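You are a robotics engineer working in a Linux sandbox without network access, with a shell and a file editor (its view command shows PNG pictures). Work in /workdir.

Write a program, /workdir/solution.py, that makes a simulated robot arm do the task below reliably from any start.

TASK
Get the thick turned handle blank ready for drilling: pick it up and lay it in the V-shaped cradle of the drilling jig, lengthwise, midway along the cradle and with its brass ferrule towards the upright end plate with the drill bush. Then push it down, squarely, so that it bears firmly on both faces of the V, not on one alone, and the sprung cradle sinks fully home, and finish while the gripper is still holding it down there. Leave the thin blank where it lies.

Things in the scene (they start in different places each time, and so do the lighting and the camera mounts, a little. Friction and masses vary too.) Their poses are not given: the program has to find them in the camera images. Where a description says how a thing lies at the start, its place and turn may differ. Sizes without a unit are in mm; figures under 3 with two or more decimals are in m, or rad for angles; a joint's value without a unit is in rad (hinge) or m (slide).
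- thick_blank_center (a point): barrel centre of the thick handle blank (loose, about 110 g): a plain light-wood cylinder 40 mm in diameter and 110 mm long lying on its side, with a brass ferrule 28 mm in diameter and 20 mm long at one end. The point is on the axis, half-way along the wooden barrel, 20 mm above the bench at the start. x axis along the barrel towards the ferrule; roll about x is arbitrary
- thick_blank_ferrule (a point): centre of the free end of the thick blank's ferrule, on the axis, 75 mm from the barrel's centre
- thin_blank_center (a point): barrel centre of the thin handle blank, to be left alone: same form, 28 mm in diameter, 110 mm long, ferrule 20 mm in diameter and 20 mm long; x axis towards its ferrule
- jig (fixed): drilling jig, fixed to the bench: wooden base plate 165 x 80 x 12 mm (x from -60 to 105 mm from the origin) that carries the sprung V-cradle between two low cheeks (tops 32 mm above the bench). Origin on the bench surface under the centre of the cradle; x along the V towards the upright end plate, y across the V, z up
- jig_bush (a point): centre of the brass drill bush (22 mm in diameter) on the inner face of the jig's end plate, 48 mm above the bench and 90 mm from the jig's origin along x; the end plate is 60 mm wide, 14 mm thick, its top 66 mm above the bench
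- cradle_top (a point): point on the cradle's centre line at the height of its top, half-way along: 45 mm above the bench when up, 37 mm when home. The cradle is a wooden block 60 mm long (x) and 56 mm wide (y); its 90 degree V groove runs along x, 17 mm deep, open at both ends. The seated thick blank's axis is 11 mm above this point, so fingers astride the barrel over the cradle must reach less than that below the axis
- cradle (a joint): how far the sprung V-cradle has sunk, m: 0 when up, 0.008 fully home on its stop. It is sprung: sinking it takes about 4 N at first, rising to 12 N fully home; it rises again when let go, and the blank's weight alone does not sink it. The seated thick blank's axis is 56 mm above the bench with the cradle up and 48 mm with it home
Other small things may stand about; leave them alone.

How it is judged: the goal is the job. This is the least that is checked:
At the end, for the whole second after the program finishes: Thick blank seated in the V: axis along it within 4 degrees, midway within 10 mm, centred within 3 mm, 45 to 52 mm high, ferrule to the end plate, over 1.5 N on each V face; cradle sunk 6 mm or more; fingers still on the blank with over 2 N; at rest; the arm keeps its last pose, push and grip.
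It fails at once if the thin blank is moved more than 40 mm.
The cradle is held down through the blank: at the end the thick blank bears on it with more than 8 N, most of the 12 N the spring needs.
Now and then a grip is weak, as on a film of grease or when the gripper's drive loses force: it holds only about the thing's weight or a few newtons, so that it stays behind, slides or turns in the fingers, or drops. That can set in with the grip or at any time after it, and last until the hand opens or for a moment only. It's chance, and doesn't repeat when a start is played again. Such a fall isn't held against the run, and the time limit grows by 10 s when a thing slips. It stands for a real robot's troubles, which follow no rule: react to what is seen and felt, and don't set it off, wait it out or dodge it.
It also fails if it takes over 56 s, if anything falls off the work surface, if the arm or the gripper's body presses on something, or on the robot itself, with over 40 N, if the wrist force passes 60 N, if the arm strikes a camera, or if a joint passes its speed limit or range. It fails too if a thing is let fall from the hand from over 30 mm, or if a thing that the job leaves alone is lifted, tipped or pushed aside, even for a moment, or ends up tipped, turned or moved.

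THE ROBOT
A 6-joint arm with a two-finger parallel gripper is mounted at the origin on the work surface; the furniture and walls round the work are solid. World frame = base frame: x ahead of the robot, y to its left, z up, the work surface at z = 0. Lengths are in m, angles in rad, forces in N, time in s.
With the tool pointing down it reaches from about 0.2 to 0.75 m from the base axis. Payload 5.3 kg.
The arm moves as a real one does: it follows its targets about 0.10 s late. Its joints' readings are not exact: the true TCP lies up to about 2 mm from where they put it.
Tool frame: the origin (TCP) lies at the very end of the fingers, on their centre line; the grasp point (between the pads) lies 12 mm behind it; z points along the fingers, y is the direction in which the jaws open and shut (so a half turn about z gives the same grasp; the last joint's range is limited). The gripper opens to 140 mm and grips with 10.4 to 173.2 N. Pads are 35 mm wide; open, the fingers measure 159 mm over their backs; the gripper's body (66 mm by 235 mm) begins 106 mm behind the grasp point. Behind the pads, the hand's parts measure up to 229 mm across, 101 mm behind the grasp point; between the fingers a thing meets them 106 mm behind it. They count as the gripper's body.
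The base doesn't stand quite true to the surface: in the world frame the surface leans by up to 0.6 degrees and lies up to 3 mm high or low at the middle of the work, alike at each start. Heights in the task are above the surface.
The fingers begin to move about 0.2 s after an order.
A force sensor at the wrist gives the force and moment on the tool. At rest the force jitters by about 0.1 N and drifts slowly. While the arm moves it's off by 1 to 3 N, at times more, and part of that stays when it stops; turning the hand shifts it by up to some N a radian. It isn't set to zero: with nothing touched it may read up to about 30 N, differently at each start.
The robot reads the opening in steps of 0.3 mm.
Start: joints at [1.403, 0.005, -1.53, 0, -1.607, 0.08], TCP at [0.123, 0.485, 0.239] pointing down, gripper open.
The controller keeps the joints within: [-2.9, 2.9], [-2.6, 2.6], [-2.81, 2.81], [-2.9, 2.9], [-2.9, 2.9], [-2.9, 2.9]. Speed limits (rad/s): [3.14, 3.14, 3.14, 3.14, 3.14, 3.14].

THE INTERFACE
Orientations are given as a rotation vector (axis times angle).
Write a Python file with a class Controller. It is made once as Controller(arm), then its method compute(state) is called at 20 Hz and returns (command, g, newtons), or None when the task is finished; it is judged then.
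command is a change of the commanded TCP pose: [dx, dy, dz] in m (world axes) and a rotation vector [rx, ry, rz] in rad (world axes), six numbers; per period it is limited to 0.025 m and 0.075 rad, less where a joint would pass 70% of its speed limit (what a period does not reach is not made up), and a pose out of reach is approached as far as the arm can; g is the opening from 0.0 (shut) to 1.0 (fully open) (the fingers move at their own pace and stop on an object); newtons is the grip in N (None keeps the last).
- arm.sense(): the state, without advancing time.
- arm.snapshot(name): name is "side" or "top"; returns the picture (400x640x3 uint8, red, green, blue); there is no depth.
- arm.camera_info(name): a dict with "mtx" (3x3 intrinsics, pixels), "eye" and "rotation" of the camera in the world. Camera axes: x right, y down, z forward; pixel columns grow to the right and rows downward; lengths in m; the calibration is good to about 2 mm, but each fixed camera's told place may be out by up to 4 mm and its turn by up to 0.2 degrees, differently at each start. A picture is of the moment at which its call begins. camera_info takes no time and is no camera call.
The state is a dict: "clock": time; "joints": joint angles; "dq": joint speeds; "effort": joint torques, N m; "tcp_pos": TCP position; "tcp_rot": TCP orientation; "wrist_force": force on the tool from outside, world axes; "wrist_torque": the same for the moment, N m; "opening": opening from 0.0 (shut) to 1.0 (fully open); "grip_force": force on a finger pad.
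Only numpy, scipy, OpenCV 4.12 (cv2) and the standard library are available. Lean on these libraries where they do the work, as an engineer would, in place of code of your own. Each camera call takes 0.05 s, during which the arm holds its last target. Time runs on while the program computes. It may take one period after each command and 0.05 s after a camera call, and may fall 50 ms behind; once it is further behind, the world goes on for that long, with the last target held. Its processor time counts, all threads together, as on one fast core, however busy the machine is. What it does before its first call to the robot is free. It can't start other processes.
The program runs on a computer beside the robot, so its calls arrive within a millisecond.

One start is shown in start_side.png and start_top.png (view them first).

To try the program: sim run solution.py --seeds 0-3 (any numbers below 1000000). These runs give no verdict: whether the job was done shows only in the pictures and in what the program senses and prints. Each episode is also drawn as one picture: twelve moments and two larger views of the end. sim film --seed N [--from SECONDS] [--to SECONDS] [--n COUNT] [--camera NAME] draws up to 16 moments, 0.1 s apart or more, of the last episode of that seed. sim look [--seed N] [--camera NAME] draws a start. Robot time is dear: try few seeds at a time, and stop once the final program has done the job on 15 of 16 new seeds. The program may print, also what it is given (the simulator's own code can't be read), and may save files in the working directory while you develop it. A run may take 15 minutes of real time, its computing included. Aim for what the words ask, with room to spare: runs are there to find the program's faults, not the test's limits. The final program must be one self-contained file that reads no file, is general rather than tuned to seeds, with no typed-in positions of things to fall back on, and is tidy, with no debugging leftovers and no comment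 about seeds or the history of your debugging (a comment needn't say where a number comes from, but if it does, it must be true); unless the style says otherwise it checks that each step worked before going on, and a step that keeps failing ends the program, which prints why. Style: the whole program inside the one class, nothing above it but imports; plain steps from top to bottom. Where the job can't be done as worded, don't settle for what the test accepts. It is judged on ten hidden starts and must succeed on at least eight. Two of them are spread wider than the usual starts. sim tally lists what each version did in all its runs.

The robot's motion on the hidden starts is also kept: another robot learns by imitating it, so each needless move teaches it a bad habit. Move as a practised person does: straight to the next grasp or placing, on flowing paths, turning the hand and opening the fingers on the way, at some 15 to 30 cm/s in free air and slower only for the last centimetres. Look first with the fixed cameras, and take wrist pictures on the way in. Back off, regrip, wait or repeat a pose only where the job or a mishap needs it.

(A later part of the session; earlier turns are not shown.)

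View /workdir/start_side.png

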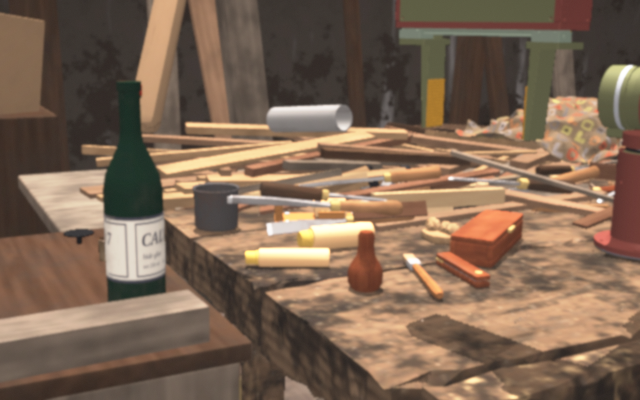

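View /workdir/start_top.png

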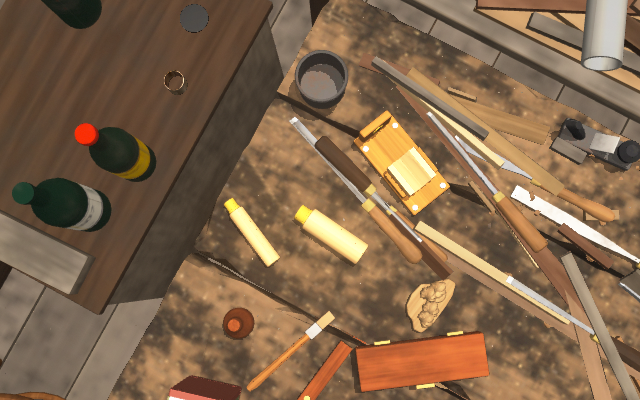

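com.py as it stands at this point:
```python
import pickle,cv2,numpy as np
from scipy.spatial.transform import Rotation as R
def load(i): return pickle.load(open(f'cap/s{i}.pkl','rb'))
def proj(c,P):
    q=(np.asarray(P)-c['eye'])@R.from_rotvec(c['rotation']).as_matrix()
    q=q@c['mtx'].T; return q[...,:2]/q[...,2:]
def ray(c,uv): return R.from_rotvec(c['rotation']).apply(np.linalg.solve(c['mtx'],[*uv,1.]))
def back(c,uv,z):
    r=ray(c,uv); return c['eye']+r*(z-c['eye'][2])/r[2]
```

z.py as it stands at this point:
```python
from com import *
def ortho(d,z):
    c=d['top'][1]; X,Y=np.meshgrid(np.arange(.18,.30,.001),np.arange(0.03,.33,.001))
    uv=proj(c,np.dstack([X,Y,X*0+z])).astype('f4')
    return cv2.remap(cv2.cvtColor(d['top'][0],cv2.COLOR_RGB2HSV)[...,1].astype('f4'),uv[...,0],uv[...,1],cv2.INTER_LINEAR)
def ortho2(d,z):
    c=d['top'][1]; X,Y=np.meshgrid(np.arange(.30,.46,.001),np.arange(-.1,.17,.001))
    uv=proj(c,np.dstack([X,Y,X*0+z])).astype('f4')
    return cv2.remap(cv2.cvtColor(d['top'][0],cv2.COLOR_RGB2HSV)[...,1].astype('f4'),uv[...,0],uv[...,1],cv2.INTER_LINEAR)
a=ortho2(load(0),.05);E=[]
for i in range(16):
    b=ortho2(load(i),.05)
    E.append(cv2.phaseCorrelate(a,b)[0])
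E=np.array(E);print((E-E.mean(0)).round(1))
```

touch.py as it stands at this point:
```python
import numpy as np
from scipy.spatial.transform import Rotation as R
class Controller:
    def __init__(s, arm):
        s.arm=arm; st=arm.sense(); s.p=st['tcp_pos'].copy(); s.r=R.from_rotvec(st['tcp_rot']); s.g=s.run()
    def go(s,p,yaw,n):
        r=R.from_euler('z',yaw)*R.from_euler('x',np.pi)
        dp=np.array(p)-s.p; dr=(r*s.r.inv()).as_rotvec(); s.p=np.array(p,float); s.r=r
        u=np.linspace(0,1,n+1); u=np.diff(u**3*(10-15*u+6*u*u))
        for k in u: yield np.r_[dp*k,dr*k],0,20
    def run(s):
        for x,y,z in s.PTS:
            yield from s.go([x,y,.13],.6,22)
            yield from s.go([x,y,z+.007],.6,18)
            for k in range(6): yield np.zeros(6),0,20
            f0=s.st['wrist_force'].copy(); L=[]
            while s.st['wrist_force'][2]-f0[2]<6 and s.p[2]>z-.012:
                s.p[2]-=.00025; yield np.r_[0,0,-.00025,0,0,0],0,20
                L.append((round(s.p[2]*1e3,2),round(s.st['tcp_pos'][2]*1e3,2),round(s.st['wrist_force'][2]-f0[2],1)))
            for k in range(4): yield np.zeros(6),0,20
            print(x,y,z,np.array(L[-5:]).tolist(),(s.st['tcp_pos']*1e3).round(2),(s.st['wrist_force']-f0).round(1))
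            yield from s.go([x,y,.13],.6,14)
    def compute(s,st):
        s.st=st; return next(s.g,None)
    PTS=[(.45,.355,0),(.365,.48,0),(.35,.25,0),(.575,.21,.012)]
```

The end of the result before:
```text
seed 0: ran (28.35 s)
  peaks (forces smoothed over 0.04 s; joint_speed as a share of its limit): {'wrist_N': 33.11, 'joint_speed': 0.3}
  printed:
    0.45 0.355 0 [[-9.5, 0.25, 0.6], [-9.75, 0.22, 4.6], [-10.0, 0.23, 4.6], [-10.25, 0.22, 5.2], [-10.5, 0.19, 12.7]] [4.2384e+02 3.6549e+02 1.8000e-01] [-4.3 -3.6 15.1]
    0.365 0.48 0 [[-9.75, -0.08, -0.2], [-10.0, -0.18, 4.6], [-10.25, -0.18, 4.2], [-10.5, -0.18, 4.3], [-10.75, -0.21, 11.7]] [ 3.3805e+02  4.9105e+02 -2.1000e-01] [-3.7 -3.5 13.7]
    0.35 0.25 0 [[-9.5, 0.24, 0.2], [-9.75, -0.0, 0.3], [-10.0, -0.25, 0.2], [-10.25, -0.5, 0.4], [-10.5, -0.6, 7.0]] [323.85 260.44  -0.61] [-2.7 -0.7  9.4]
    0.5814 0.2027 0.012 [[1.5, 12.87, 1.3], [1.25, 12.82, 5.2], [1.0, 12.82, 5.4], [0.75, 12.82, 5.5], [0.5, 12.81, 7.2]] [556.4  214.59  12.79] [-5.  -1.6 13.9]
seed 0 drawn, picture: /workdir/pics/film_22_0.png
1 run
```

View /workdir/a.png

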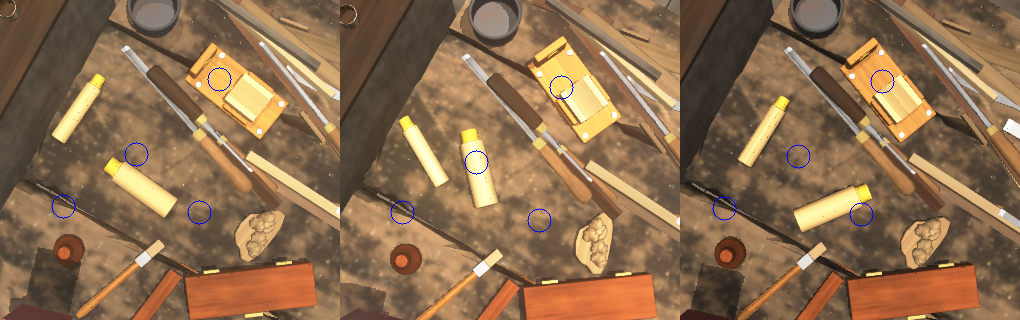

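```bash
cd /workdir; python3 - <<'E'
s=open('touch.py').read()
s=s.replace(".6,22)",".6,34 if x==.45 else 22)").replace("(.575,.21,.012)","(.57,.195,.012)")
s=s.replace("            for k in range(4): yield np.zeros(6),0,20\n","""            H=[]
            for k in range(20 if x>.4 else 2):
                yield np.zeros(6),0,20
                H.append(round(float(s.st['wrist_force'][2]-f0[2]),1))
            print(H)
""").replace("z+.007","z+.005")
open('touch.py','w').write(s)
E
sim run touch.py --seeds 13
```

```text
seed 13: stopped at 16.75 s: the force at the wrist passed 60 N (16.75 s)
  peaks (forces smoothed over 0.04 s; joint_speed as a share of its limit): {'wrist_N': 63.42, 'joint_speed': 0.25}
  printed:
    [14.0, 14.4, 14.5, 14.4, 14.6, 14.5, 14.5, 14.5, 14.7, 14.5, 14.5, 14.6, 14.6, 14.5, 14.6, 14.5, 14.7, 14.6, 14.5, 14.5]
    0.45 0.355 0 [[-0.5, 0.41, 0.4], [-0.75, 0.4, 3.9], [-1.0, 0.4, 4.1], [-1.25, 0.39, 4.7], [-1.5, 0.36, 12.2]] [4.5015e+02 3.5519e+02 3.5000e-01] [-4.6 -2.9 14.5]
    [13.5, 13.9]
    0.365 0.48 0 [[-1.0, -0.02, 0.8], [-1.25, -0.03, 3.5], [-1.5, -0.03, 3.6], [-1.75, -0.03, 4.4], [-2.0, -0.06, 11.9]] [ 3.6521e+02  4.8025e+02 -6.0000e-02] [-3.4 -3.7 13.9]
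    [8.9, 8.8]
    0.35 0.25 0 [[-0.5, 0.43, 0.3], [-0.75, 0.18, 0.3], [-1.0, -0.07, 0.2], [-1.25, -0.33, -0.0], [-1.5, -0.42, 6.6]] [350.04 250.32  -0.42] [-2.5 -0.7  8.8]
seed 13 drawn, picture: /workdir/pics/film_23_13.png
1 run
```

```bash
cd /workdir; cat > z.py <<'E'
from com import *
from scipy import ndimage as ni
import itertools
out=[]
for i in range(16):
    d=load(i); im,c=d['top']
    S=cv2.cvtColor(im,cv2.COLOR_RGB2HSV)[...,1]
    bh=cv2.morphologyEx(S,cv2.MORPH_BLACKHAT,np.ones((11,11),'u1'))
    n,l,st,ce=cv2.connectedComponentsWithStats((bh>110).astype('u1'))
    k=[j for j in range(1,n) if 18<st[j,4]<45 and max(st[j,2:4])<9]
    P=np.array([back(c,ce[j],.014)[:2] for j in k])
    P=P[np.linalg.norm(P-[.54,.18],axis=1)<.13]
    print(i,len(k),st[k,4],sorted(round(np.linalg.norm(a-b)*1e3,1).item() for a,b in itertools.combinations(P,2)))
    if len(P)==4:
        m=P.mean(0); a=np.linalg.svd(P-m)[2][0]; a*=np.sign(a[0]); b=np.array([-a[1],a[0]])
        U,V=np.meshgrid(np.arange(-.09,.11,.00025),np.arange(-.06,.06,.00025))
        r=[]
        for z in (.012,.045):
            uv=proj(c,np.dstack([m+U[...,None]*a+V[...,None]*b,U*0+z])).astype('f4')
            r.append(cv2.remap(im,uv[...,0],uv[...,1],cv2.INTER_LINEAR))
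        out.append(np.hstack(r))
A=np.mean(out,0).astype('u1')
for x in (-.075,.09): cv2.line(A,(int((x+.09)/.00025),0),(int((x+.09)/.00025),480),(0,0,255))
for y in (-.04,.04): cv2.line(A,(0,int((y+.06)/.00025)),(800,int((y+.06)/.00025)),(0,0,255))
for x in (-.045,.015): cv2.line(A,(800+int((x+.09)/.00025),0),(800+int((x+.09)/.00025),480),(0,0,255))
for y in (-.028,0,.028): cv2.line(A,(800,int((y+.06)/.00025)),(1600,int((y+.06)/.00025)),(0,0,255))
P,L=pickle.load(open('fly.pkl','rb'))
r=[]
for p in P:
    im,c=p['top'];s=p['state'];Rt=R.from_rotvec(s['tcp_rot']).as_matrix()
    U,V=np.meshgrid(np.arange(-.05,.05,.00025),np.arange(-.14,.14,.00025))
    uv=proj(c,np.dstack([U,V,U*0-.25])@Rt.T+s['tcp_pos']).astype('f4')
    r.append(cv2.remap(im,uv[...,0],uv[...,1],cv2.INTER_LINEAR))
cv2.imwrite('a.png',np.vstack([A,np.hstack(r)])[...,::-1])
p=P[0];c=p['side'][1];s=p['state']
for h in (0,.113,.118,.2,.25,.26): print(h,proj(c,s['tcp_pos']+[0,0,h]))
E
python3 z.py
```

View /workdir/a.png

```text
0 4 [24 24 26 28] [60.0, 64.0, 130.2, 130.4, 144.2, 144.4]
1 3 [25 26 26] [60.1, 129.6, 143.9]
2 5 [21 26 27 27 19] [60.5, 64.1, 129.5, 129.9, 143.8, 144.0]
3 4 [24 27 24 19] [59.1, 63.8, 129.5, 129.9, 143.3, 143.7]
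4 5 [24 27 25 27 28] [59.6, 64.0, 129.6, 129.8, 143.2, 144.0]
5 4 [25 28 27 24] [59.9, 63.7, 130.0, 130.1, 143.8, 144.1]
6 4 [24 23 25 23] [59.9, 63.9, 129.9, 130.2, 143.8, 144.2]
7 4 [25 26 27 26] [60.2, 64.0, 129.9, 130.0, 143.9, 144.2]
8 4 [27 20 26 26] [53.6, 60.1, 76.7, 96.7, 130.2, 144.0]
9 4 [25 24 26 26] [60.1, 64.3, 129.6, 130.1, 143.9, 144.1]
10 4 [25 23 24 26] [59.9, 64.1, 130.1, 130.1, 144.0, 144.2]
11 4 [24 25 27 27] [60.5, 64.4, 130.1, 130.2, 144.2, 144.4]
12 3 [26 24 23] [64.6, 129.9, 144.1]
13 4 [25 25 26 27] [60.2, 64.1, 130.0, 130.0, 144.0, 144.1]
14 4 [27 25 29 27] [60.0, 64.1, 130.1, 130.1, 143.8, 144.5]
15 5 [25 25 26 27 36] [60.1, 64.0, 130.1, 130.6, 144.2, 144.4]
0 [312.00172593 194.14594349]
0.113 [310.4708221  122.65148027]
0.118 [310.40165844 119.42148079]
0.2 [309.2495264   65.61597061]
0.25 [308.53008191  32.01732359]
0.26 [308.38461443  25.22387314]
```

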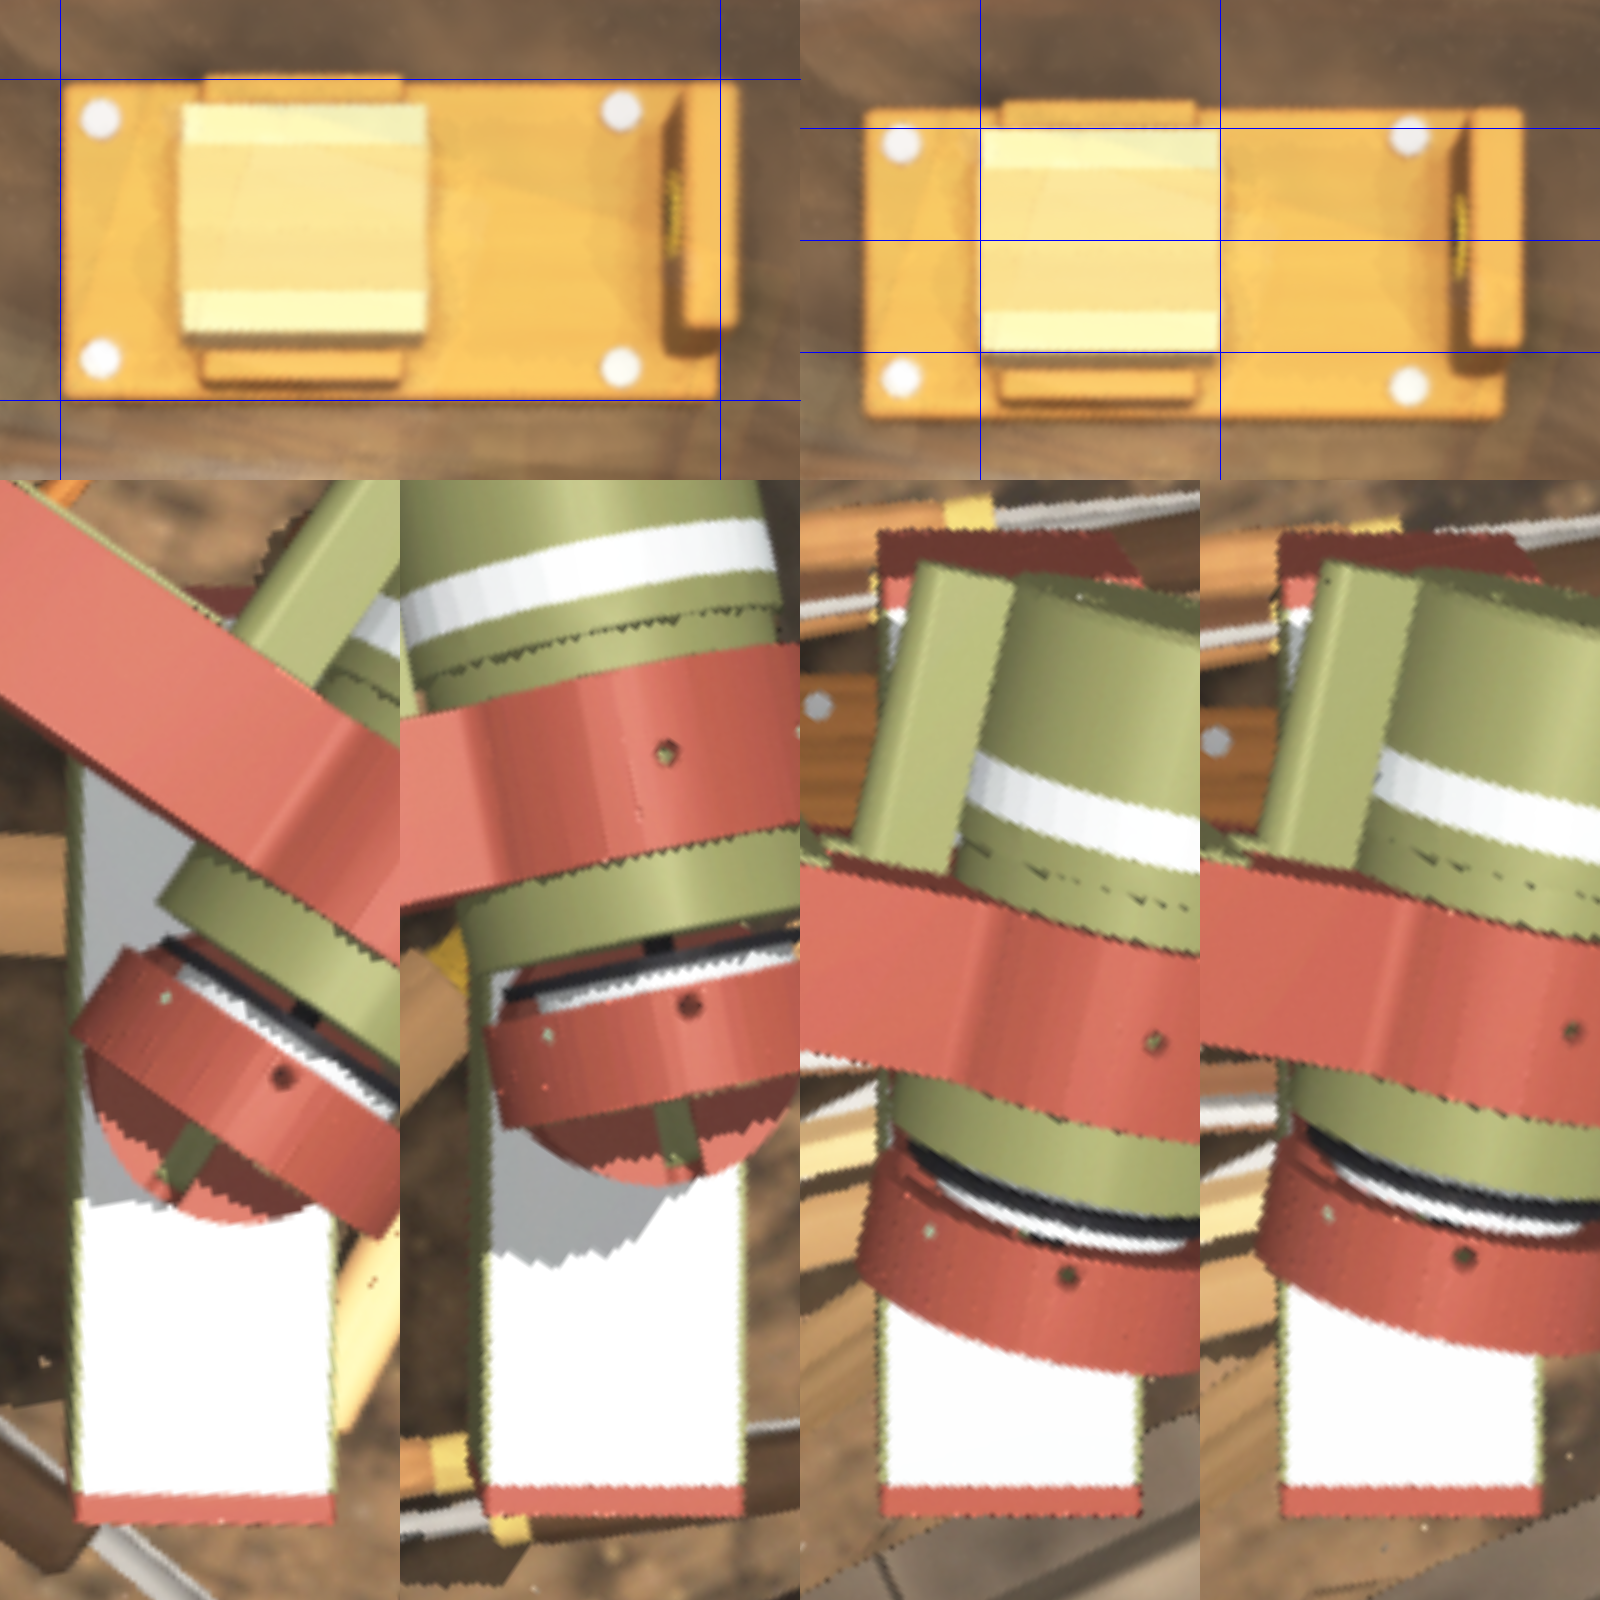

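```bash
cd /workdir; cat > solution.py <<'E'
import itertools

import cv2
import numpy as np
from scipy import ndimage, optimize
from scipy.spatial.transform import Rotation


class Controller:
    """Lays the thick handle blank in the jig's V-cradle and holds it down there."""

    # The robot and its installation
    DT = 0.05
    STROKE = 0.140
    WRIST_OFFSET = 0.040                    # of the TCP from the plane of the arm
    TWIST_LIMIT = 2.87                      # last joint
    PLATE = (0.031, 0.1095, 0.243)          # hand's white top: half sizes, height over the TCP
    BENCH = (-0.0029, 0.0063, 0.0012)       # z = a + b x + c y, measured by touch

    # The things
    THICK, THIN = (0.020, 0.014), (0.014, 0.010)    # radii of barrel and ferrule
    SCREWS = np.array([[-0.050, -0.030], [-0.050, 0.030], [0.080, -0.032], [0.080, 0.032]])
    SCREW_HEIGHT, SCREW_RADIUS = 0.014, 0.005
    AXIS_UP, AXIS_HOME = 0.056, 0.048       # seated blank's axis over the bench

    # The way of working
    DEPTH = 0.0055                          # finger ends below the blank's axis
    GRIP, PUSH = 60.0, 19.0
    SPEED, TURN_RATE = 0.27, 1.3
    CLEAR, TRAVEL = 0.115, 0.145            # TCP heights that pass over the tools on the bench

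    def __init__(self, arm):
        self.arm = arm
        self.state = arm.sense()
        self.pos = self.state["tcp_pos"].copy()
        self.rot = Rotation.from_rotvec(self.state["tcp_rot"])
        self.yaw = self.shoulder(self.pos) - self.state["joints"][5]
        self.gap = self.STROKE
        self.bias = np.zeros(3)             # where the top camera puts a thing, less where it is
        self.steps = self.run()

    def compute(self, state):
        self.state = state
        return next(self.steps, None)

    def run(self):
        top = self.look("top")
        jig = self.find_jig(top)
        blank = self.find_blank(top)
        print(jig, blank)
        centre, heading = blank
        pick_yaw, place_yaw = self.choose_turns(blank, jig)
        self.gap = 0.072
        grasp = centre - [0, 0, self.DEPTH]
        yield from self.move([(self.above(grasp, self.CLEAR), pick_yaw, self.SPEED),
                              (grasp + [0, 0, 0.02], pick_yaw, self.SPEED),
                              (grasp, pick_yaw, 0.10)])
        self.gap = 0.0
        for _ in range(3):
            yield self.step(self.pos)
        self.calibrate()
        for _ in range(10):
            yield self.step(self.pos)
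        offset = centre - self.bias - self.state["tcp_pos"]
        along = offset @ self.direction(pick_yaw)
        depth = offset[2]
        print("bias", self.bias, along, depth)
        seat = self.above(jig[0] - self.bias - along * self.direction(place_yaw), self.AXIS_UP - depth)
        here = self.pos
        yield from self.move([(self.above(here, self.CLEAR - 0.01), pick_yaw, self.SPEED),
                              (self.above(0.75 * here + 0.25 * seat, self.TRAVEL), 0.75 * pick_yaw + 0.25 * place_yaw, self.SPEED),
                              (self.above(0.25 * here + 0.75 * seat, self.TRAVEL), 0.25 * pick_yaw + 0.75 * place_yaw, self.SPEED),
                              (self.above(seat, self.CLEAR), place_yaw, self.SPEED),
                              (seat + [0, 0, 0.015], place_yaw, 0.2),
                              (seat + [0, 0, 0.004], place_yaw, 0.06)])
        self.seat = seat
        for _ in range(4):
            yield self.step(self.pos)
        zero = self.state["wrist_force"]
        self.zero = self.state
        across = self.direction(place_yaw + np.pi / 2)
        for _ in range(60):
            force = self.state["wrist_force"] - zero
            sink = np.clip(0.0008 * (self.PUSH - force[2]), -0.005, 0.015)
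            if self.state["tcp_pos"][2] < seat[2] - 0.011:
                break
            slide = np.clip(0.0008 * force @ across, -0.005, 0.005) * (force[2] > 3)
            yield self.step(self.pos + (slide * across - [0, 0, sink]) * self.DT)
        self.calibrate()
        self.look("side")
        print("bias", self.bias)

    # ---------------------------------------------------------------- motion

    def step(self, pos, yaw=None):
        """The command that takes the target to this pose, the hand square to the bench."""
        self.yaw = self.yaw if yaw is None else yaw
        lean = Rotation.from_rotvec([self.BENCH[2], -self.BENCH[1], 0])
        rot = lean * Rotation.from_euler("xz", [np.pi, self.yaw])
        command = np.r_[pos - self.pos, (rot * self.rot.inv()).as_rotvec()]
        self.pos, self.rot = np.array(pos), rot
        return command, self.gap / self.STROKE, self.GRIP

    def move(self, legs, alarm=lambda: False):
        """Flow through (position, yaw, speed) legs with rounded corners; False if the alarm stops it."""
        poses = np.array([[*self.pos, self.yaw]] + [[*pos, yaw] for pos, yaw, _ in legs])
        change = np.diff(poses, axis=0)
        spans = np.maximum(np.linalg.norm(change[:, :3], axis=1) / [leg[2] for leg in legs],
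                           np.abs(change[:, 3]) / self.TURN_RATE)
        knots = np.r_[0, np.cumsum(spans)]
        window = np.hanning(12)[1:-1]
        times = self.DT * np.arange(2 - len(window), knots[-1] / self.DT + len(window))
        path = [np.convolve(np.interp(times, knots, column), window / window.sum(), "valid")
                for column in poses.T]
        for pose in np.transpose(path):
            if alarm():
                return False
            yield self.step(pose[:3], pose[3])
        return True

    def choose_turns(self, blank, jig):
        """Hand yaws for picking and placing: the least turning that the last joint allows."""
        options = []
        for flip in (0, np.pi):
            yaws, excess = [], []
            for place, heading in (blank, jig):
                twist = (self.shoulder(place) - heading - flip + np.pi) % (2 * np.pi) - np.pi
                allowed = np.clip(twist, -self.TWIST_LIMIT, self.TWIST_LIMIT)
                yaws.append(self.shoulder(place) - allowed)
                excess.append(abs(twist - allowed))
            turning = abs(yaws[0] - self.yaw) + abs(yaws[1] - yaws[0])
            options.append((turning + 100 * excess[0] + 1000 * excess[1], yaws))
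        return min(options)[1]

    def shoulder(self, pos):
        """The first joint's angle with the TCP at pos, pointing down."""
        return np.arctan2(pos[1], pos[0]) + np.arcsin(self.WRIST_OFFSET / np.hypot(*pos[:2]))

    def above(self, points, height):
        """The points at that height over the bench."""
        xy = np.asarray(points)[..., :2]
        return np.concatenate([xy, (self.BENCH[0] + xy @ self.BENCH[1:] + height)[..., None]], axis=-1)

    @staticmethod
    def direction(heading, pitch=0.0):
        return np.array([np.cos(heading) * np.cos(pitch), np.sin(heading) * np.cos(pitch), np.sin(pitch)])

    # ---------------------------------------------------------------- vision

    def look(self, name):
        """A picture, as the maps that the searches use, with its camera."""
        info = self.arm.camera_info(name)
        picture = self.arm.snapshot(name)
        red, green, blue = cv2.split(picture.astype(np.float32))
        return {"eye": np.asarray(info["eye"]),
                "matrix": info["mtx"] @ Rotation.from_rotvec(info["rotation"]).as_matrix().T,
                "saturation": cv2.cvtColor(picture, cv2.COLOR_RGB2HSV)[..., 1] / np.float32(255),
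                "light": np.log(green + 20),
                "yellow": (green - blue) / (np.maximum(red, green) + 10)}

    @staticmethod
    def sample(view, image, points):
        pixels = (points - view["eye"]) @ view["matrix"].T
        where = [pixels[..., 1] / pixels[..., 2], pixels[..., 0] / pixels[..., 2]]
        return ndimage.map_coordinates(image, where, order=1, mode="nearest")

    def locate(self, view, pixel, height):
        """The point at that height over the bench that shows at this pixel."""
        ray = np.linalg.solve(view["matrix"], [*pixel, 1.0])
        normal = np.array([-self.BENCH[1], -self.BENCH[2], 1.0])
        return view["eye"] + ray * (self.BENCH[0] + height - view["eye"] @ normal) / (ray @ normal)

    def contrast(self, view, image, points, normals, reach):
        """How much higher the map is just inside an outline than just outside it, point by point."""
        return self.sample(view, image, points - reach * normals) - self.sample(view, image, points + reach * normals)

    @staticmethod
    def refine(score, start, scale):
        """Climb to the nearest peak of the score; returns the parameters and the score there."""
        count = len(start)
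        fit = optimize.minimize(lambda x: -score(start + x * scale), np.zeros(count), method="Nelder-Mead",
                                options={"initial_simplex": np.eye(count + 1, count, -1), "xatol": 0.03, "fatol": 1})
        return start + fit.x * scale, -fit.fun

    def find_jig(self, view):
        """The jig's origin and heading, from the grey screws on its orange plate; None if not seen."""
        spots = cv2.morphologyEx(view["saturation"], cv2.MORPH_BLACKHAT, np.ones((11, 11), np.uint8))
        _, _, stats, centres = cv2.connectedComponentsWithStats(np.uint8(spots > 0.38))
        round_ones = (stats[:, 4] > 10) & (stats[:, 2:4].max(axis=1) < 10)
        heads = [self.locate(view, pixel, self.SCREW_HEIGHT)[:2] for pixel in centres[round_ones]]
        grey = cv2.GaussianBlur(-view["saturation"], (0, 0), 0.7)
        ring = np.array([self.direction(angle) for angle in np.arange(16) * np.pi / 8])
        patches = np.array([[x, y] for x in (-0.048, 0.045, 0.06, 0.075) for y in (-0.018, 0, 0.018)])

        def on_jig(pose, points, height):
            return self.above(pose[:2] + points @ [self.direction(pose[2])[:2], self.direction(pose[2] + np.pi / 2)[:2]], height)

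        def screws(pose):
            rims = on_jig(pose, self.SCREWS, self.SCREW_HEIGHT)[:, None] + self.SCREW_RADIUS * ring
            return np.maximum(self.contrast(view, grey, rims, ring, 0.0015), 0).mean()

        def plate(pose):
            return np.median(self.sample(view, view["saturation"], on_jig(pose, patches, 0.012)))

        guesses = []
        for (a, b), (p, q) in itertools.product(itertools.permutations(heads, 2), itertools.combinations(self.SCREWS, 2)):
            if abs(np.hypot(*(b - a)) - np.hypot(*(q - p))) < 0.003:
                heading = np.arctan2(*(b - a)[::-1]) - np.arctan2(*(q - p)[::-1])
                guesses.append(np.r_[a - on_jig(np.r_[0, 0, heading], p, 0)[:2], heading])
        if not guesses:
            return None
        best = max(guesses, key=lambda pose: screws(pose) * plate(pose))
        pose, score = self.refine(screws, best, [0.001, 0.001, 0.01])
        self.dbg = score, plate(pose)
        return (self.above(pose, 0), pose[2]) if score > 0.15 and plate(pose) > 0.5 else None

    def blank_match(self, view, centres, axes, radii, reach):
        """How well the picture shows blanks at these poses: a light outline with a yellow ferrule."""
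        centres, axes = np.atleast_2d(centres)[:, None], np.atleast_2d(axes)[:, None]
        sight = view["eye"] - centres
        side = np.cross(axes, sight)
        side /= np.linalg.norm(side, axis=-1, keepdims=True)
        bulge = np.cross(axes, side) * np.sign((axes * sight).sum(axis=-1, keepdims=True))
        barrel, ferrule = radii
        # Rows: place along the axis, sideways and over the end's rim; then the same for the normal.
        outline = np.array([[x, s * barrel, 0, 0, s] for x in np.linspace(-0.05, 0.05, 11) for s in (-1, 1)]
                           + [[x, s * ferrule, 0, 0, s] for x in (0.061, 0.066, 0.071) for s in (-1, 1)]
                           + [[x, r * np.sin(t), np.sign(x) * r * np.cos(t), np.sign(x), 0]
                              for x, r in ((-0.055, barrel), (0.075, ferrule)) for t in np.linspace(-0.8, 0.8, 6)]).T[..., None]
        points = centres + outline[0] * axes + outline[1] * side + outline[2] * bulge
        edges = self.contrast(view, view["light"], points, outline[3] * axes + outline[4] * side, reach)
        yellow = self.sample(view, view["yellow"], centres + np.array([[-0.04], [0], [0.04], [0.065]]) * axes)
        brass = np.clip((yellow[:, 3] - yellow[:, :3].max(axis=1)) / 0.15, 0, 1)
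        return np.tanh(edges / 0.6).mean(axis=1) * brass

    def find_blank(self, view, radii=THICK):
        """A blank's centre and heading as it lies on the bench; None if not seen."""
        view = dict(view, light=cv2.GaussianBlur(view["light"], (0, 0), 0.8))
        _, _, stats, centres = cv2.connectedComponentsWithStats(
            cv2.erode(np.uint8(view["yellow"] > 0.45), np.ones((5, 5), np.uint8)))
        headings = np.arange(120) * np.pi / 60
        axes = np.array([self.direction(heading) for heading in headings])
        guesses = []
        for pixel in centres[(stats[:, 4] > 8) & (stats[:, 4] < 250)]:
            middles = self.locate(view, pixel, radii[0]) - 0.065 * axes
            scores = self.blank_match(view, middles, axes, radii, 0.004)
            guesses.append((scores.max(), *middles[scores.argmax(), :2], headings[scores.argmax()]))
        if not guesses:
            return None

        def score(pose):
            return self.blank_match(view, self.above(pose, radii[0]), self.direction(pose[2]), radii, 0.0017)[0]

        fits = [self.refine(score, np.array(guess[1:]), [0.002, 0.002, 0.03]) for guess in sorted(guesses)[-2:]]
        self.dbg = [round(f[1], 2) for f in fits], len(guesses)
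        pose, match = max(fits, key=lambda fit: fit[1])
        return (self.above(pose, radii[0]), pose[2]) if match > 0.3 else None

    def calibrate(self):
        """Measure the top camera's error from where it shows the hand's white top plate."""
        state = self.arm.sense()
        view = self.look("top")
        grey = cv2.GaussianBlur(-view["saturation"], (0, 0), 0.7)
        width, length, height = self.PLATE
        outline = np.array([[s * width, e * y, -height, s, 0, 0] for s in (-1, 1) for e in (-1, 1) for y in np.linspace(0.07, 0.105, 8)]
                           + [[x, e * length, -height, 0, e, 0] for e in (-1, 1) for x in np.linspace(-0.027, 0.027, 16)])
        hand = Rotation.from_rotvec(state["tcp_rot"])
        points, normals = state["tcp_pos"] + hand.apply(outline[:, :3]), hand.apply(outline[:, 3:])

        def score(shift):
            edge = points + np.insert(shift, 2, 0, axis=-1)[..., None, :]
            white = self.sample(view, grey, edge - 0.004 * normals) > -0.12
            return (white * np.maximum(self.contrast(view, grey, edge, normals, 0.0012), 0)).mean(axis=-1)

        shifts = np.mgrid[-12:13, -12:13].reshape(2, -1).T * 0.001
        shift, match = self.refine(score, shifts[score(shifts).argmax()], 0.0005)
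        self.dbg = match
        self.bias = np.r_[shift, 0]
E
cat > off.py <<'E'
from com import *
import importlib,time,solution
class Arm:
    def __init__(s,d): s.d=d
    def sense(s): return s.d['state']
    def snapshot(s,n): return s.d[n][0]
    def camera_info(s,n): return s.d[n][1]
def ctl(d): return solution.Controller(Arm(d))
if __name__=='__main__':
  T=[]
  for i in range(16):
    d=load(i);c=ctl(d);t=time.process_time();v=c.look('top');j=c.find_jig(v);dj=c.dbg;t1=time.process_time();b=c.find_blank(v);db=c.dbg;t2=time.process_time();n=c.find_blank(v,c.THIN)
    print(i,j[0].round(3),round(j[1],2),np.round(dj,2),b[0].round(3),round(b[1],2),np.round(db[0],2),db[1],np.round(c.dbg[0],2),round(t1-t,2),round(t2-t1,2),np.round(c.choose_turns(b,j),2),np.linalg.norm(b[0]-n[0]).round(3))
    im=cv2.resize(d['top'][0],None,fx=2,fy=2)
    for (p,h),box in ((b,(-.055,.075,.02)),(n,(-.055,.075,.014)),((j[0]+[0,0,.045],j[1]),(-.03,.03,.028))):
        a,s=c.direction(h),c.direction(h+np.pi/2)
        q=proj(d['top'][1],[p+x*a+y*s for x,y in((box[0],box[2]),(box[1],box[2]),(box[1],-box[2]),(box[0],-box[2]))])*2+.5
        cv2.polylines(im,[(q*16).astype('i4')],False,(0,0,255),1,cv2.LINE_AA,4)
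    T.append(im[200:660,420:940,::-1])
  cv2.imwrite('a.png',np.vstack([np.hstack(T[i:i+4]) for i in range(0,16,4)]))
  for p in pickle.load(open('fly.pkl','rb'))[0]:
    c=ctl(p);t=time.process_time();c.calibrate();print(c.bias.round(4),c.dbg,time.process_time()-t)
E
OMP_NUM_THREADS=1 python3 off.py
```

View /workdir/a.png

```text
0 [0.533 0.169 0.001] 0.6 [0.41 0.6 ] [0.376 0.331 0.02 ] 1.37 [0.42 0.68] 3 [0.47 0.73] 0.02 0.02 [1.37 0.6 ] 0.184
1 [0.523 0.192 0.001] 0.86 [0.4  0.68] [0.404 0.306 0.02 ] 3.97 [0.36 0.64] 3 [0.41 0.71] 0.02 0.02 [ 0.83 -2.28] 0.142
2 [0.519 0.171 0.001] 0.62 [0.41 0.61] [0.397 0.379 0.02 ] 5.76 [0.41 0.67] 3 [0.5  0.69] 0.01 0.03 [-0.52  0.62] 0.09
3 [0.509 0.165 0.001] 0.77 [0.39 0.61] [0.519 0.371 0.021] 1.2 [0.34 0.6 ] 3 [0.43 0.61] 0.02 0.03 [1.2  0.77] 0.203
4 [0.537 0.177 0.001] 0.62 [0.38 0.54] [0.413 0.375 0.02 ] 0.67 [0.42 0.6 ] 3 [0.48 0.53] 0.01 0.03 [0.67 0.62] 0.164
5 [0.536 0.184 0.001] 0.68 [0.44 0.63] [0.39  0.378 0.02 ] 1.31 [0.33 0.6 ] 3 [0.45 0.62] 0.01 0.02 [1.31 0.68] 0.116
6 [0.552 0.164 0.001] 0.65 [0.4  0.57] [0.419 0.33  0.02 ] 0.92 [0.36 0.54] 3 [0.48 0.6 ] 0.01 0.03 [0.92 0.65] 0.104
7 [0.542 0.188 0.001] 0.66 [0.44 0.66] [0.361 0.308 0.02 ] 5.1 [0.42 0.61] 3 [0.49 0.65] 0.01 0.02 [-1.18  0.66] 0.166
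8 [0.517 0.187 0.001] 0.82 [0.34 0.59] [0.447 0.355 0.02 ] 3.01 [0.37 0.56] 6 [0.39 0.58] 0.01 0.04 [-0.13 -2.32] 0.106
9 [0.559 0.185 0.001] 0.88 [0.42 0.6 ] [0.417 0.342 0.02 ] 5.45 [0.34 0.58] 3 [0.44 0.66] 0.01 0.02 [-0.83  0.88] 0.098
10 [0.543 0.17  0.001] 0.64 [0.4  0.58] [0.388 0.382 0.02 ] 5.88 [0.3  0.59] 3 [0.37 0.69] 0.01 0.02 [-0.4   0.64] 0.099
11 [0.528 0.187 0.001] 0.76 [0.43 0.66] [0.414 0.277 0.02 ] 0.58 [0.38 0.61] 3 [0.45 0.75] 0.01 0.03 [0.58 0.76] 0.193
12 [0.515 0.189 0.001] 0.65 [0.39 0.61] [0.469 0.359 0.02 ] 3.01 [0.17 0.45] 2 [0.11 0.43] 0.02 0.02 [3.01 0.65] 0.007
13 [0.541 0.166 0.001] 0.87 [0.43 0.61] [0.391 0.342 0.02 ] 0.93 [0.39 0.58] 3 [0.45 0.67] 0.01 0.02 [0.93 0.87] 0.175
14 [0.537 0.176 0.001] 0.84 [0.43 0.61] [0.427 0.332 0.02 ] 3.4 [0.34 0.6 ] 3 [0.46 0.64] 0.01 0.02 [ 0.26 -2.3 ] 0.124
15 [0.551 0.176 0.001] 0.61 [0.39 0.56] [0.43  0.351 0.02 ] 0.24 [0.26 0.41] 3 [0.38 0.62] 0.02 0.03 [0.24 0.61] 0.095
[0.0054 0.0007 0.    ] 0.1482115536928177 0.008471831999999901
[0.0049 0.0002 0.    ] 0.15436358749866486 0.007659958000000078
[ 0.0048 -0.0021  0.    ] 0.15096411108970642 0.0074091680000001325
[ 0.0047 -0.0019  0.    ] 0.15421026945114136 0.00835259899999996
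```

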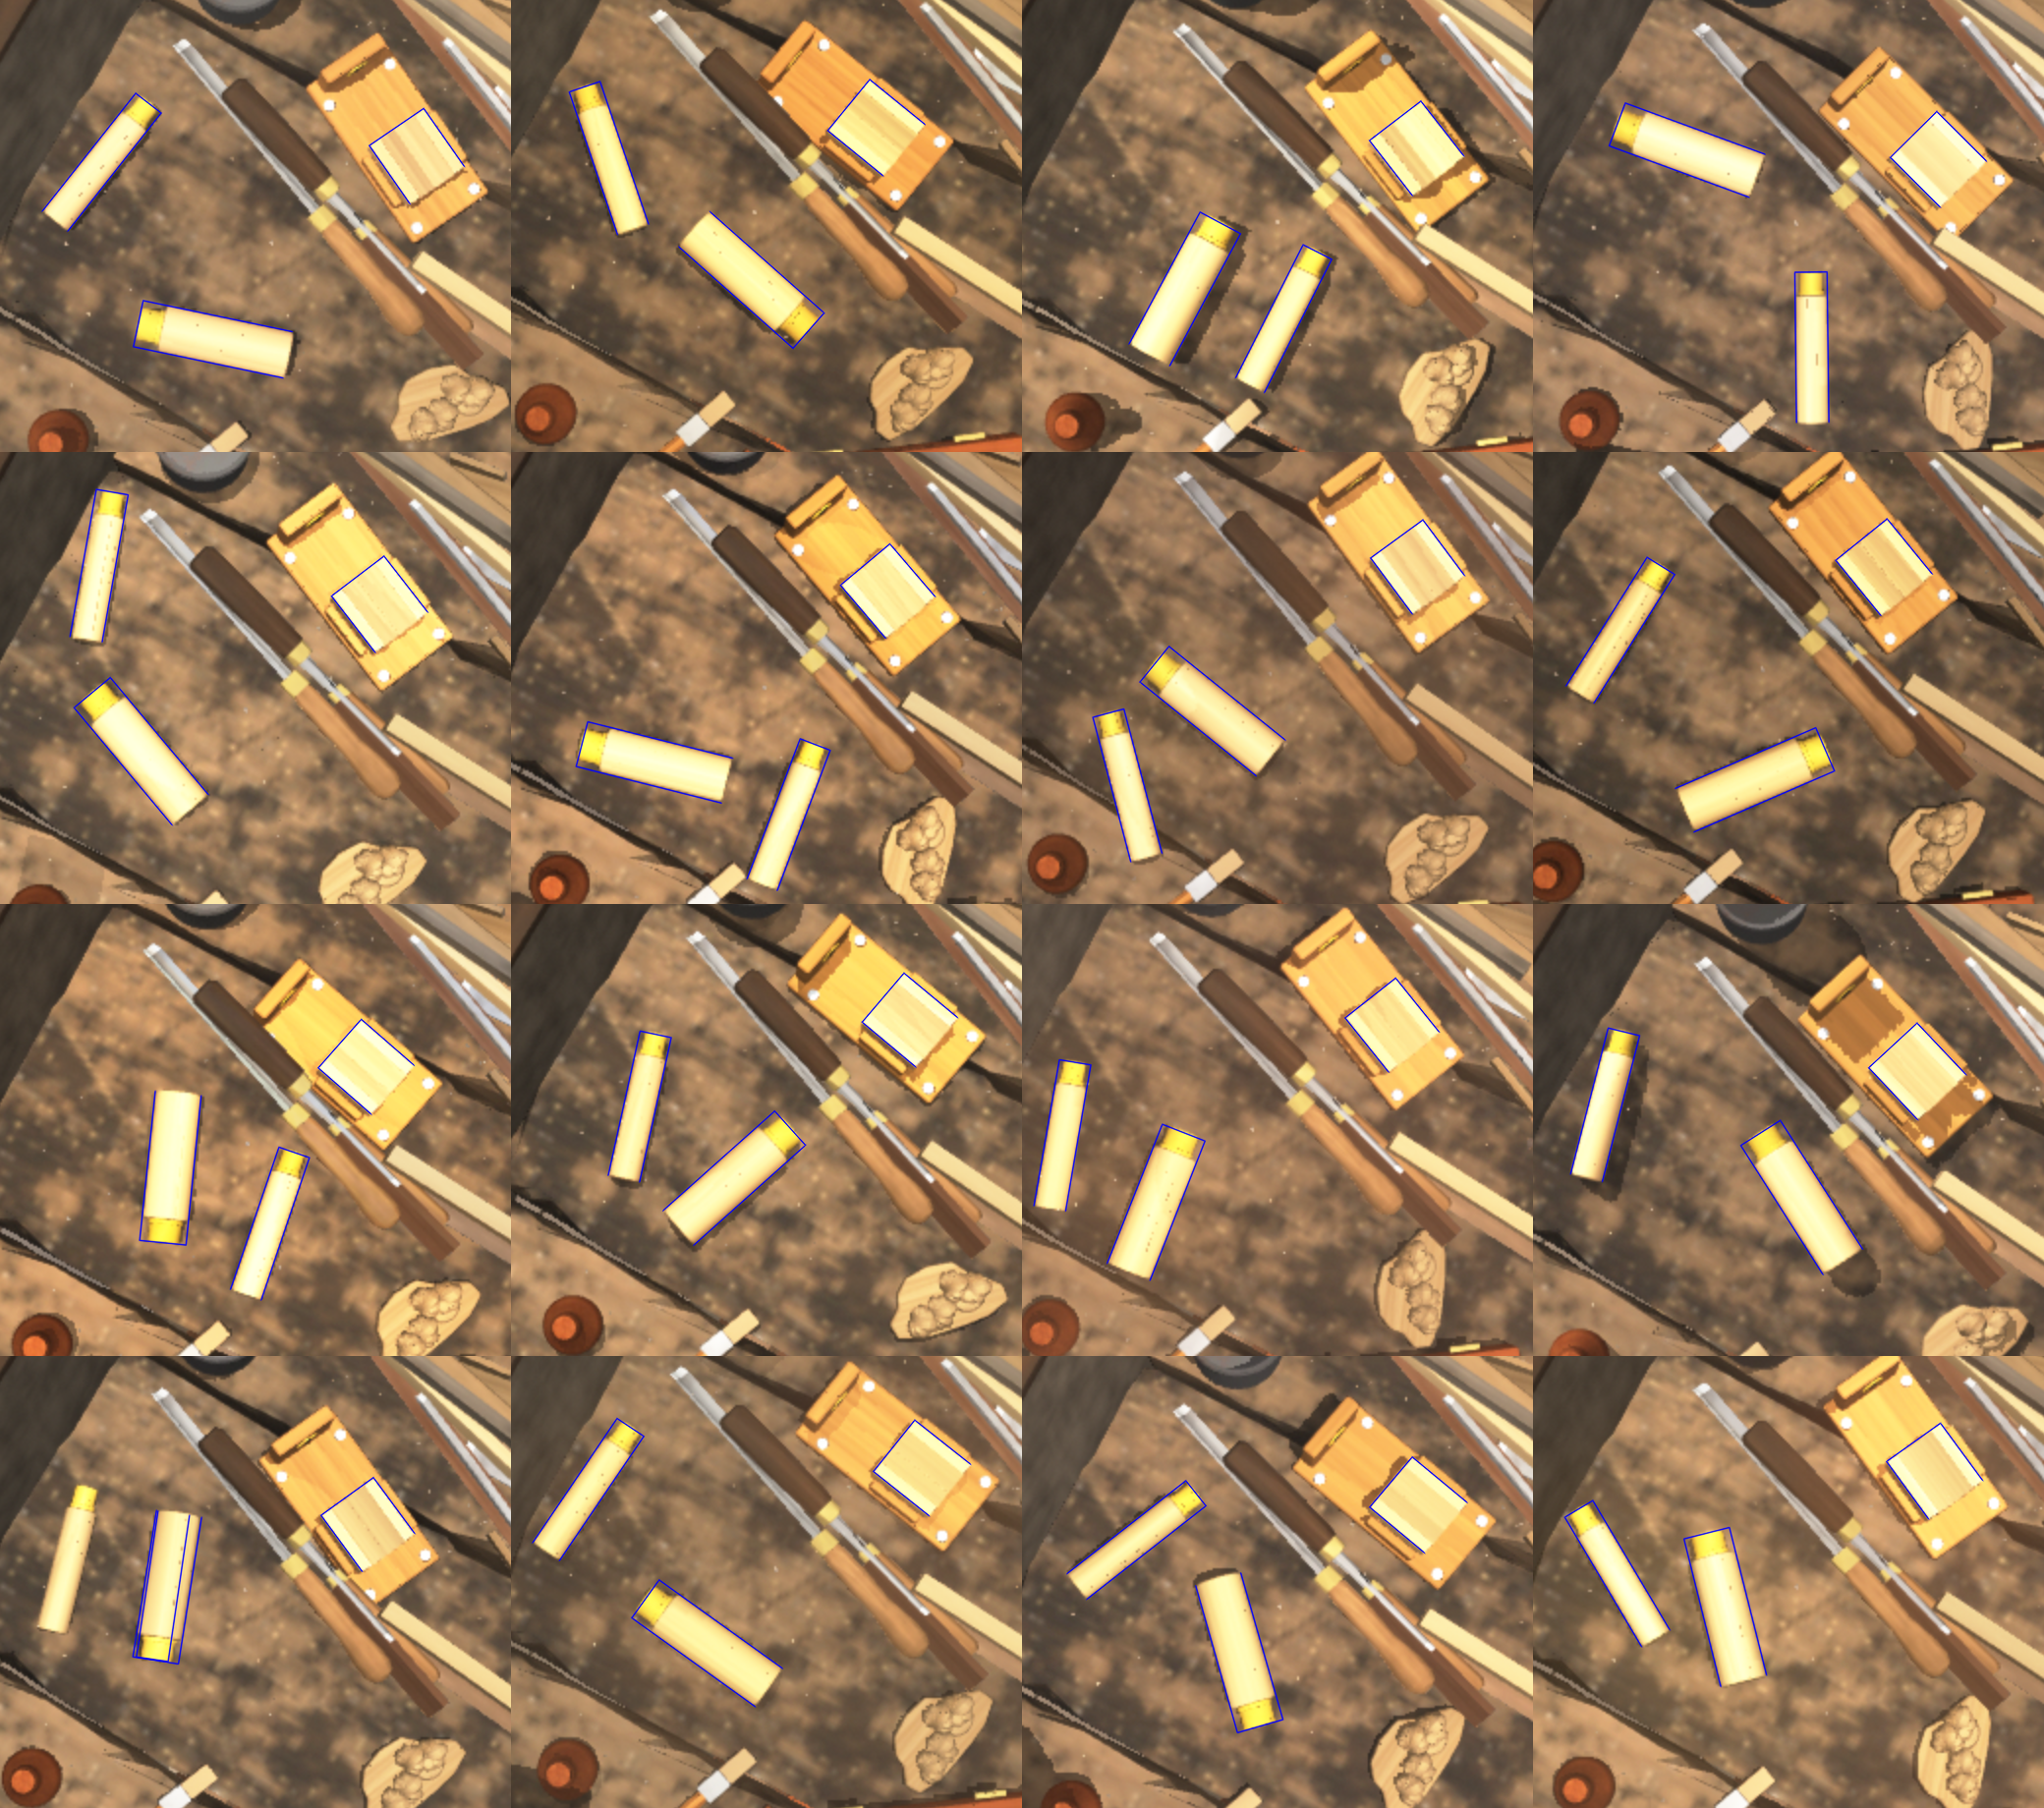

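```bash
cd /workdir; python3 - <<'E'
s=open('solution.py').read()
a=s.index("        _, _, stats, centres = cv2.connectedComponentsWithStats(\n");b=s.index("        headings = np.arange(120)")
s=s[:a]+"""        spots = cv2.GaussianBlur(view["yellow"], (0, 0), 3.5) - cv2.GaussianBlur(view["yellow"], (0, 0), 10)
        peaks = np.argwhere(spots == cv2.dilate(spots, np.ones((11, 11), np.uint8)))
        ferrules = peaks[np.argsort(-spots[tuple(peaks.T)])[:20], ::-1]
"""+s[b:]
s=s.replace("for pixel in centres[(stats[:, 4] > 8) & (stats[:, 4] < 250)]:","for pixel in ferrules:")
s=s.replace("""        if not guesses:
            return None

        def score(pose):""","""
        def score(pose):""")
s=s.replace("sorted(guesses)[-2:]","sorted(guesses)[-3:]")
s=s.replace("/ 0.15, 0, 1)\n        return np.tanh(edges / 0.6).mean(axis=1) * brass","""/ 0.08, 0, 1)
        edges = np.tanh(edges / 0.6)
        weaker_side = edges[:, :28].reshape(-1, 14, 2).mean(axis=1).min(axis=1)
        return (2 * weaker_side + edges.mean(axis=1)) / 3 * brass""")
open('solution.py','w').write(s)
E
OMP_NUM_THREADS=1 python3 off.py
cat > wrap.txt <<'E'

import pickle
_Base=Controller
class _Arm:
    def __init__(s,arm): s.a=arm; s.pics=[]
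    def sense(s): return s.a.sense()
    def camera_info(s,n): return s.a.camera_info(n)
    def snapshot(s,n):
        st=s.a.sense(); im=s.a.snapshot(n); s.pics.append({n:(im,s.a.camera_info(n)),'state':st}); return im
class Controller(_Base):
    def __init__(s,arm):
        s.name='log/%07d.pkl'%(arm.camera_info('top')['eye'][0]*1e7); s.log=[]; print(s.name)
        super().__init__(_Arm(arm))
    def compute(s,st):
        r=super().compute(st); s.log.append(dict(st,cmd=s.pos.copy(),yaw=s.yaw,gap=s.gap))
        if r is None: pickle.dump((s.arm.pics,s.log),open(s.name,'wb'))
        return r
E
mkdir -p log; cat solution.py wrap.txt > dev.py; sim run dev.py --seeds 0-1
cat > tr.py <<'E'
from com import *
import sys
np.set_printoptions(suppress=True,linewidth=200,precision=2)
P,L=pickle.load(open(f'log/{sys.argv[1]}.pkl','rb'))
t0,t1,k=float(sys.argv[2]),float(sys.argv[3]),int(sys.argv[4])
L=[s for s in L if t0<=s['clock']<=t1]
z=L[0]
for s in L[::k]:
    Y=R.from_euler('z',-L[-1]['yaw'])
    print('%.2f'%s['clock'],Y.apply(s['cmd']-L[-1]['cmd']*[1,1,0])*1e3,Y.apply(s['tcp_pos']-L[-1]['cmd']*[1,1,0])*1e3,Y.apply(s['wrist_force']-z['wrist_force']),Y.apply(s['wrist_torque']-z['wrist_torque'])*10,'%.1f %.1f'%(s['opening']*140,s['grip_force']))
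E
```

```text
0 [0.533 0.169 0.001] 0.6 [0.41 0.6 ] [0.377 0.331 0.02 ] 1.37 [0.18 0.16 0.65] 20 [0.37 0.29 0.71] 0.02 0.06 [1.37 0.6 ] 0.184
1 [0.523 0.192 0.001] 0.86 [0.4  0.68] [0.404 0.307 0.02 ] 3.96 [0.12 0.17 0.62] 20 [0.3  0.24 0.69] 0.02 0.06 [ 0.82 -2.28] 0.143
2 [0.519 0.171 0.001] 0.62 [0.41 0.61] [0.397 0.379 0.02 ] 5.77 [0.17 0.15 0.64] 20 [0.24 0.35 0.65] 0.01 0.06 [-0.51  0.62] 0.091
3 [0.509 0.165 0.001] 0.77 [0.39 0.61] [0.519 0.372 0.021] 1.2 [0.14 0.21 0.57] 20 [0.23 0.3  0.6 ] 0.02 0.07 [1.2  0.77] 0.204
4 [0.537 0.177 0.001] 0.62 [0.38 0.54] [0.414 0.375 0.02 ] 0.67 [0.17 0.32 0.56] 20 [0.26 0.31 0.48] 0.01 0.06 [0.67 0.62] 0.163
5 [0.536 0.184 0.001] 0.68 [0.44 0.63] [0.391 0.378 0.02 ] 1.31 [0.12 0.17 0.57] 20 [0.27 0.3  0.61] 0.01 0.07 [1.31 0.68] 0.115
6 [0.552 0.164 0.001] 0.65 [0.4  0.57] [0.418 0.33  0.02 ] 0.91 [0.11 0.17 0.45] 20 [0.27 0.31 0.58] 0.01 0.06 [0.91 0.65] 0.103
7 [0.542 0.188 0.001] 0.66 [0.44 0.66] [0.361 0.309 0.02 ] 5.1 [0.16 0.19 0.56] 20 [0.28 0.36 0.61] 0.01 0.07 [-1.18  0.66] 0.165
8 [0.517 0.187 0.001] 0.82 [0.34 0.59] [0.447 0.355 0.02 ] 3.01 [0.23 0.22 0.56] 20 [0.27 0.28 0.57] 0.01 0.07 [-0.13 -2.32] 0.106
9 [0.559 0.185 0.001] 0.88 [0.42 0.6 ] [0.416 0.342 0.02 ] 5.45 [0.24 0.25 0.55] 20 [0.2  0.3  0.66] 0.02 0.06 [-0.83  0.88] 0.098
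10 [0.543 0.17  0.001] 0.64 [0.4  0.58] [0.388 0.382 0.02 ] 5.88 [0.17 0.24 0.56] 20 [0.25 0.3  0.67] 0.01 0.06 [-0.4   0.64] 0.099
11 [0.528 0.187 0.001] 0.76 [0.43 0.66] [0.414 0.277 0.02 ] 0.57 [0.15 0.17 0.57] 20 [0.23 0.28 0.71] 0.01 0.07 [0.57 0.76] 0.193
12 [0.515 0.189 0.001] 0.65 [0.39 0.61] [0.469 0.36  0.02 ] 3.02 [0.14 0.21 0.41] 20 [0.26 0.28 0.6 ] 0.02 0.07 [3.02 0.65] 0.09
13 [0.541 0.166 0.001] 0.87 [0.43 0.61] [0.391 0.342 0.02 ] 0.93 [0.15 0.2  0.53] 20 [0.24 0.31 0.67] 0.01 0.06 [0.93 0.87] 0.175
14 [0.537 0.176 0.001] 0.84 [0.43 0.61] [0.427 0.333 0.02 ] 3.4 [0.16 0.18 0.55] 20 [0.25 0.32 0.62] 0.01 0.06 [ 0.26 -2.3 ] 0.124
15 [0.551 0.176 0.001] 0.61 [0.39 0.56] [0.43  0.352 0.02 ] 0.24 [0.11 0.22 0.37] 20 [0.17 0.28 0.61] 0.02 0.06 [0.24 0.61] 0.095
[0.0054 0.0007 0.    ] 0.1482115536928177 0.009135699999999858
[0.0049 0.0002 0.    ] 0.15436358749866486 0.007702797999999955
[ 0.0048 -0.0021  0.    ] 0.15096411108970642 0.007466378000000162
[ 0.0047 -0.0019  0.    ] 0.15421026945114136 0.008547162000000164
seed 0: ran (8.13 s, 0.08 s of it while the program computed)
  peaks (forces smoothed over 0.04 s; joint_speed as a share of its limit): {'wrist_N': 8.81, 'joint_speed': 0.18}
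  printed:
    log/3680077.pkl
    (array([0.53285243, 0.16935312, 0.00066019]), np.float64(0.60314845103356)) (array([0.37661754, 0.33082572, 0.01986968]), np.float64(1.3677044924363233))
    bias [0.0049693  0.00076566 0.        ] -0.0019457369672071373 0.004790735493049213
    bias [ 0.00480979 -0.00171102  0.        ]
seed 1: ran (11.33 s, 0.08 s of it while the program computed)
  peaks (forces smoothed over 0.04 s; joint_speed as a share of its limit): {'wrist_N': 21.44, 'joint_speed': 0.37}
  printed:
    log/3702722.pkl
    (array([0.52266168, 0.19164024, 0.00062274]), np.float64(0.8643706520429083)) (array([0.40380173, 0.30660241, 0.02001187]), np.float64(3.9621231140211544))
    bias [-0.00065899  0.00399268  0.        ] -0.0028525275911495404 0.004811972964631388
    bias [-0.00067324  0.00329158  0.        ]
seed 0 drawn, picture: /workdir/pics/film_25_0.png
seed 1 drawn, picture: /workdir/pics/film_25_1.png
2 run
```

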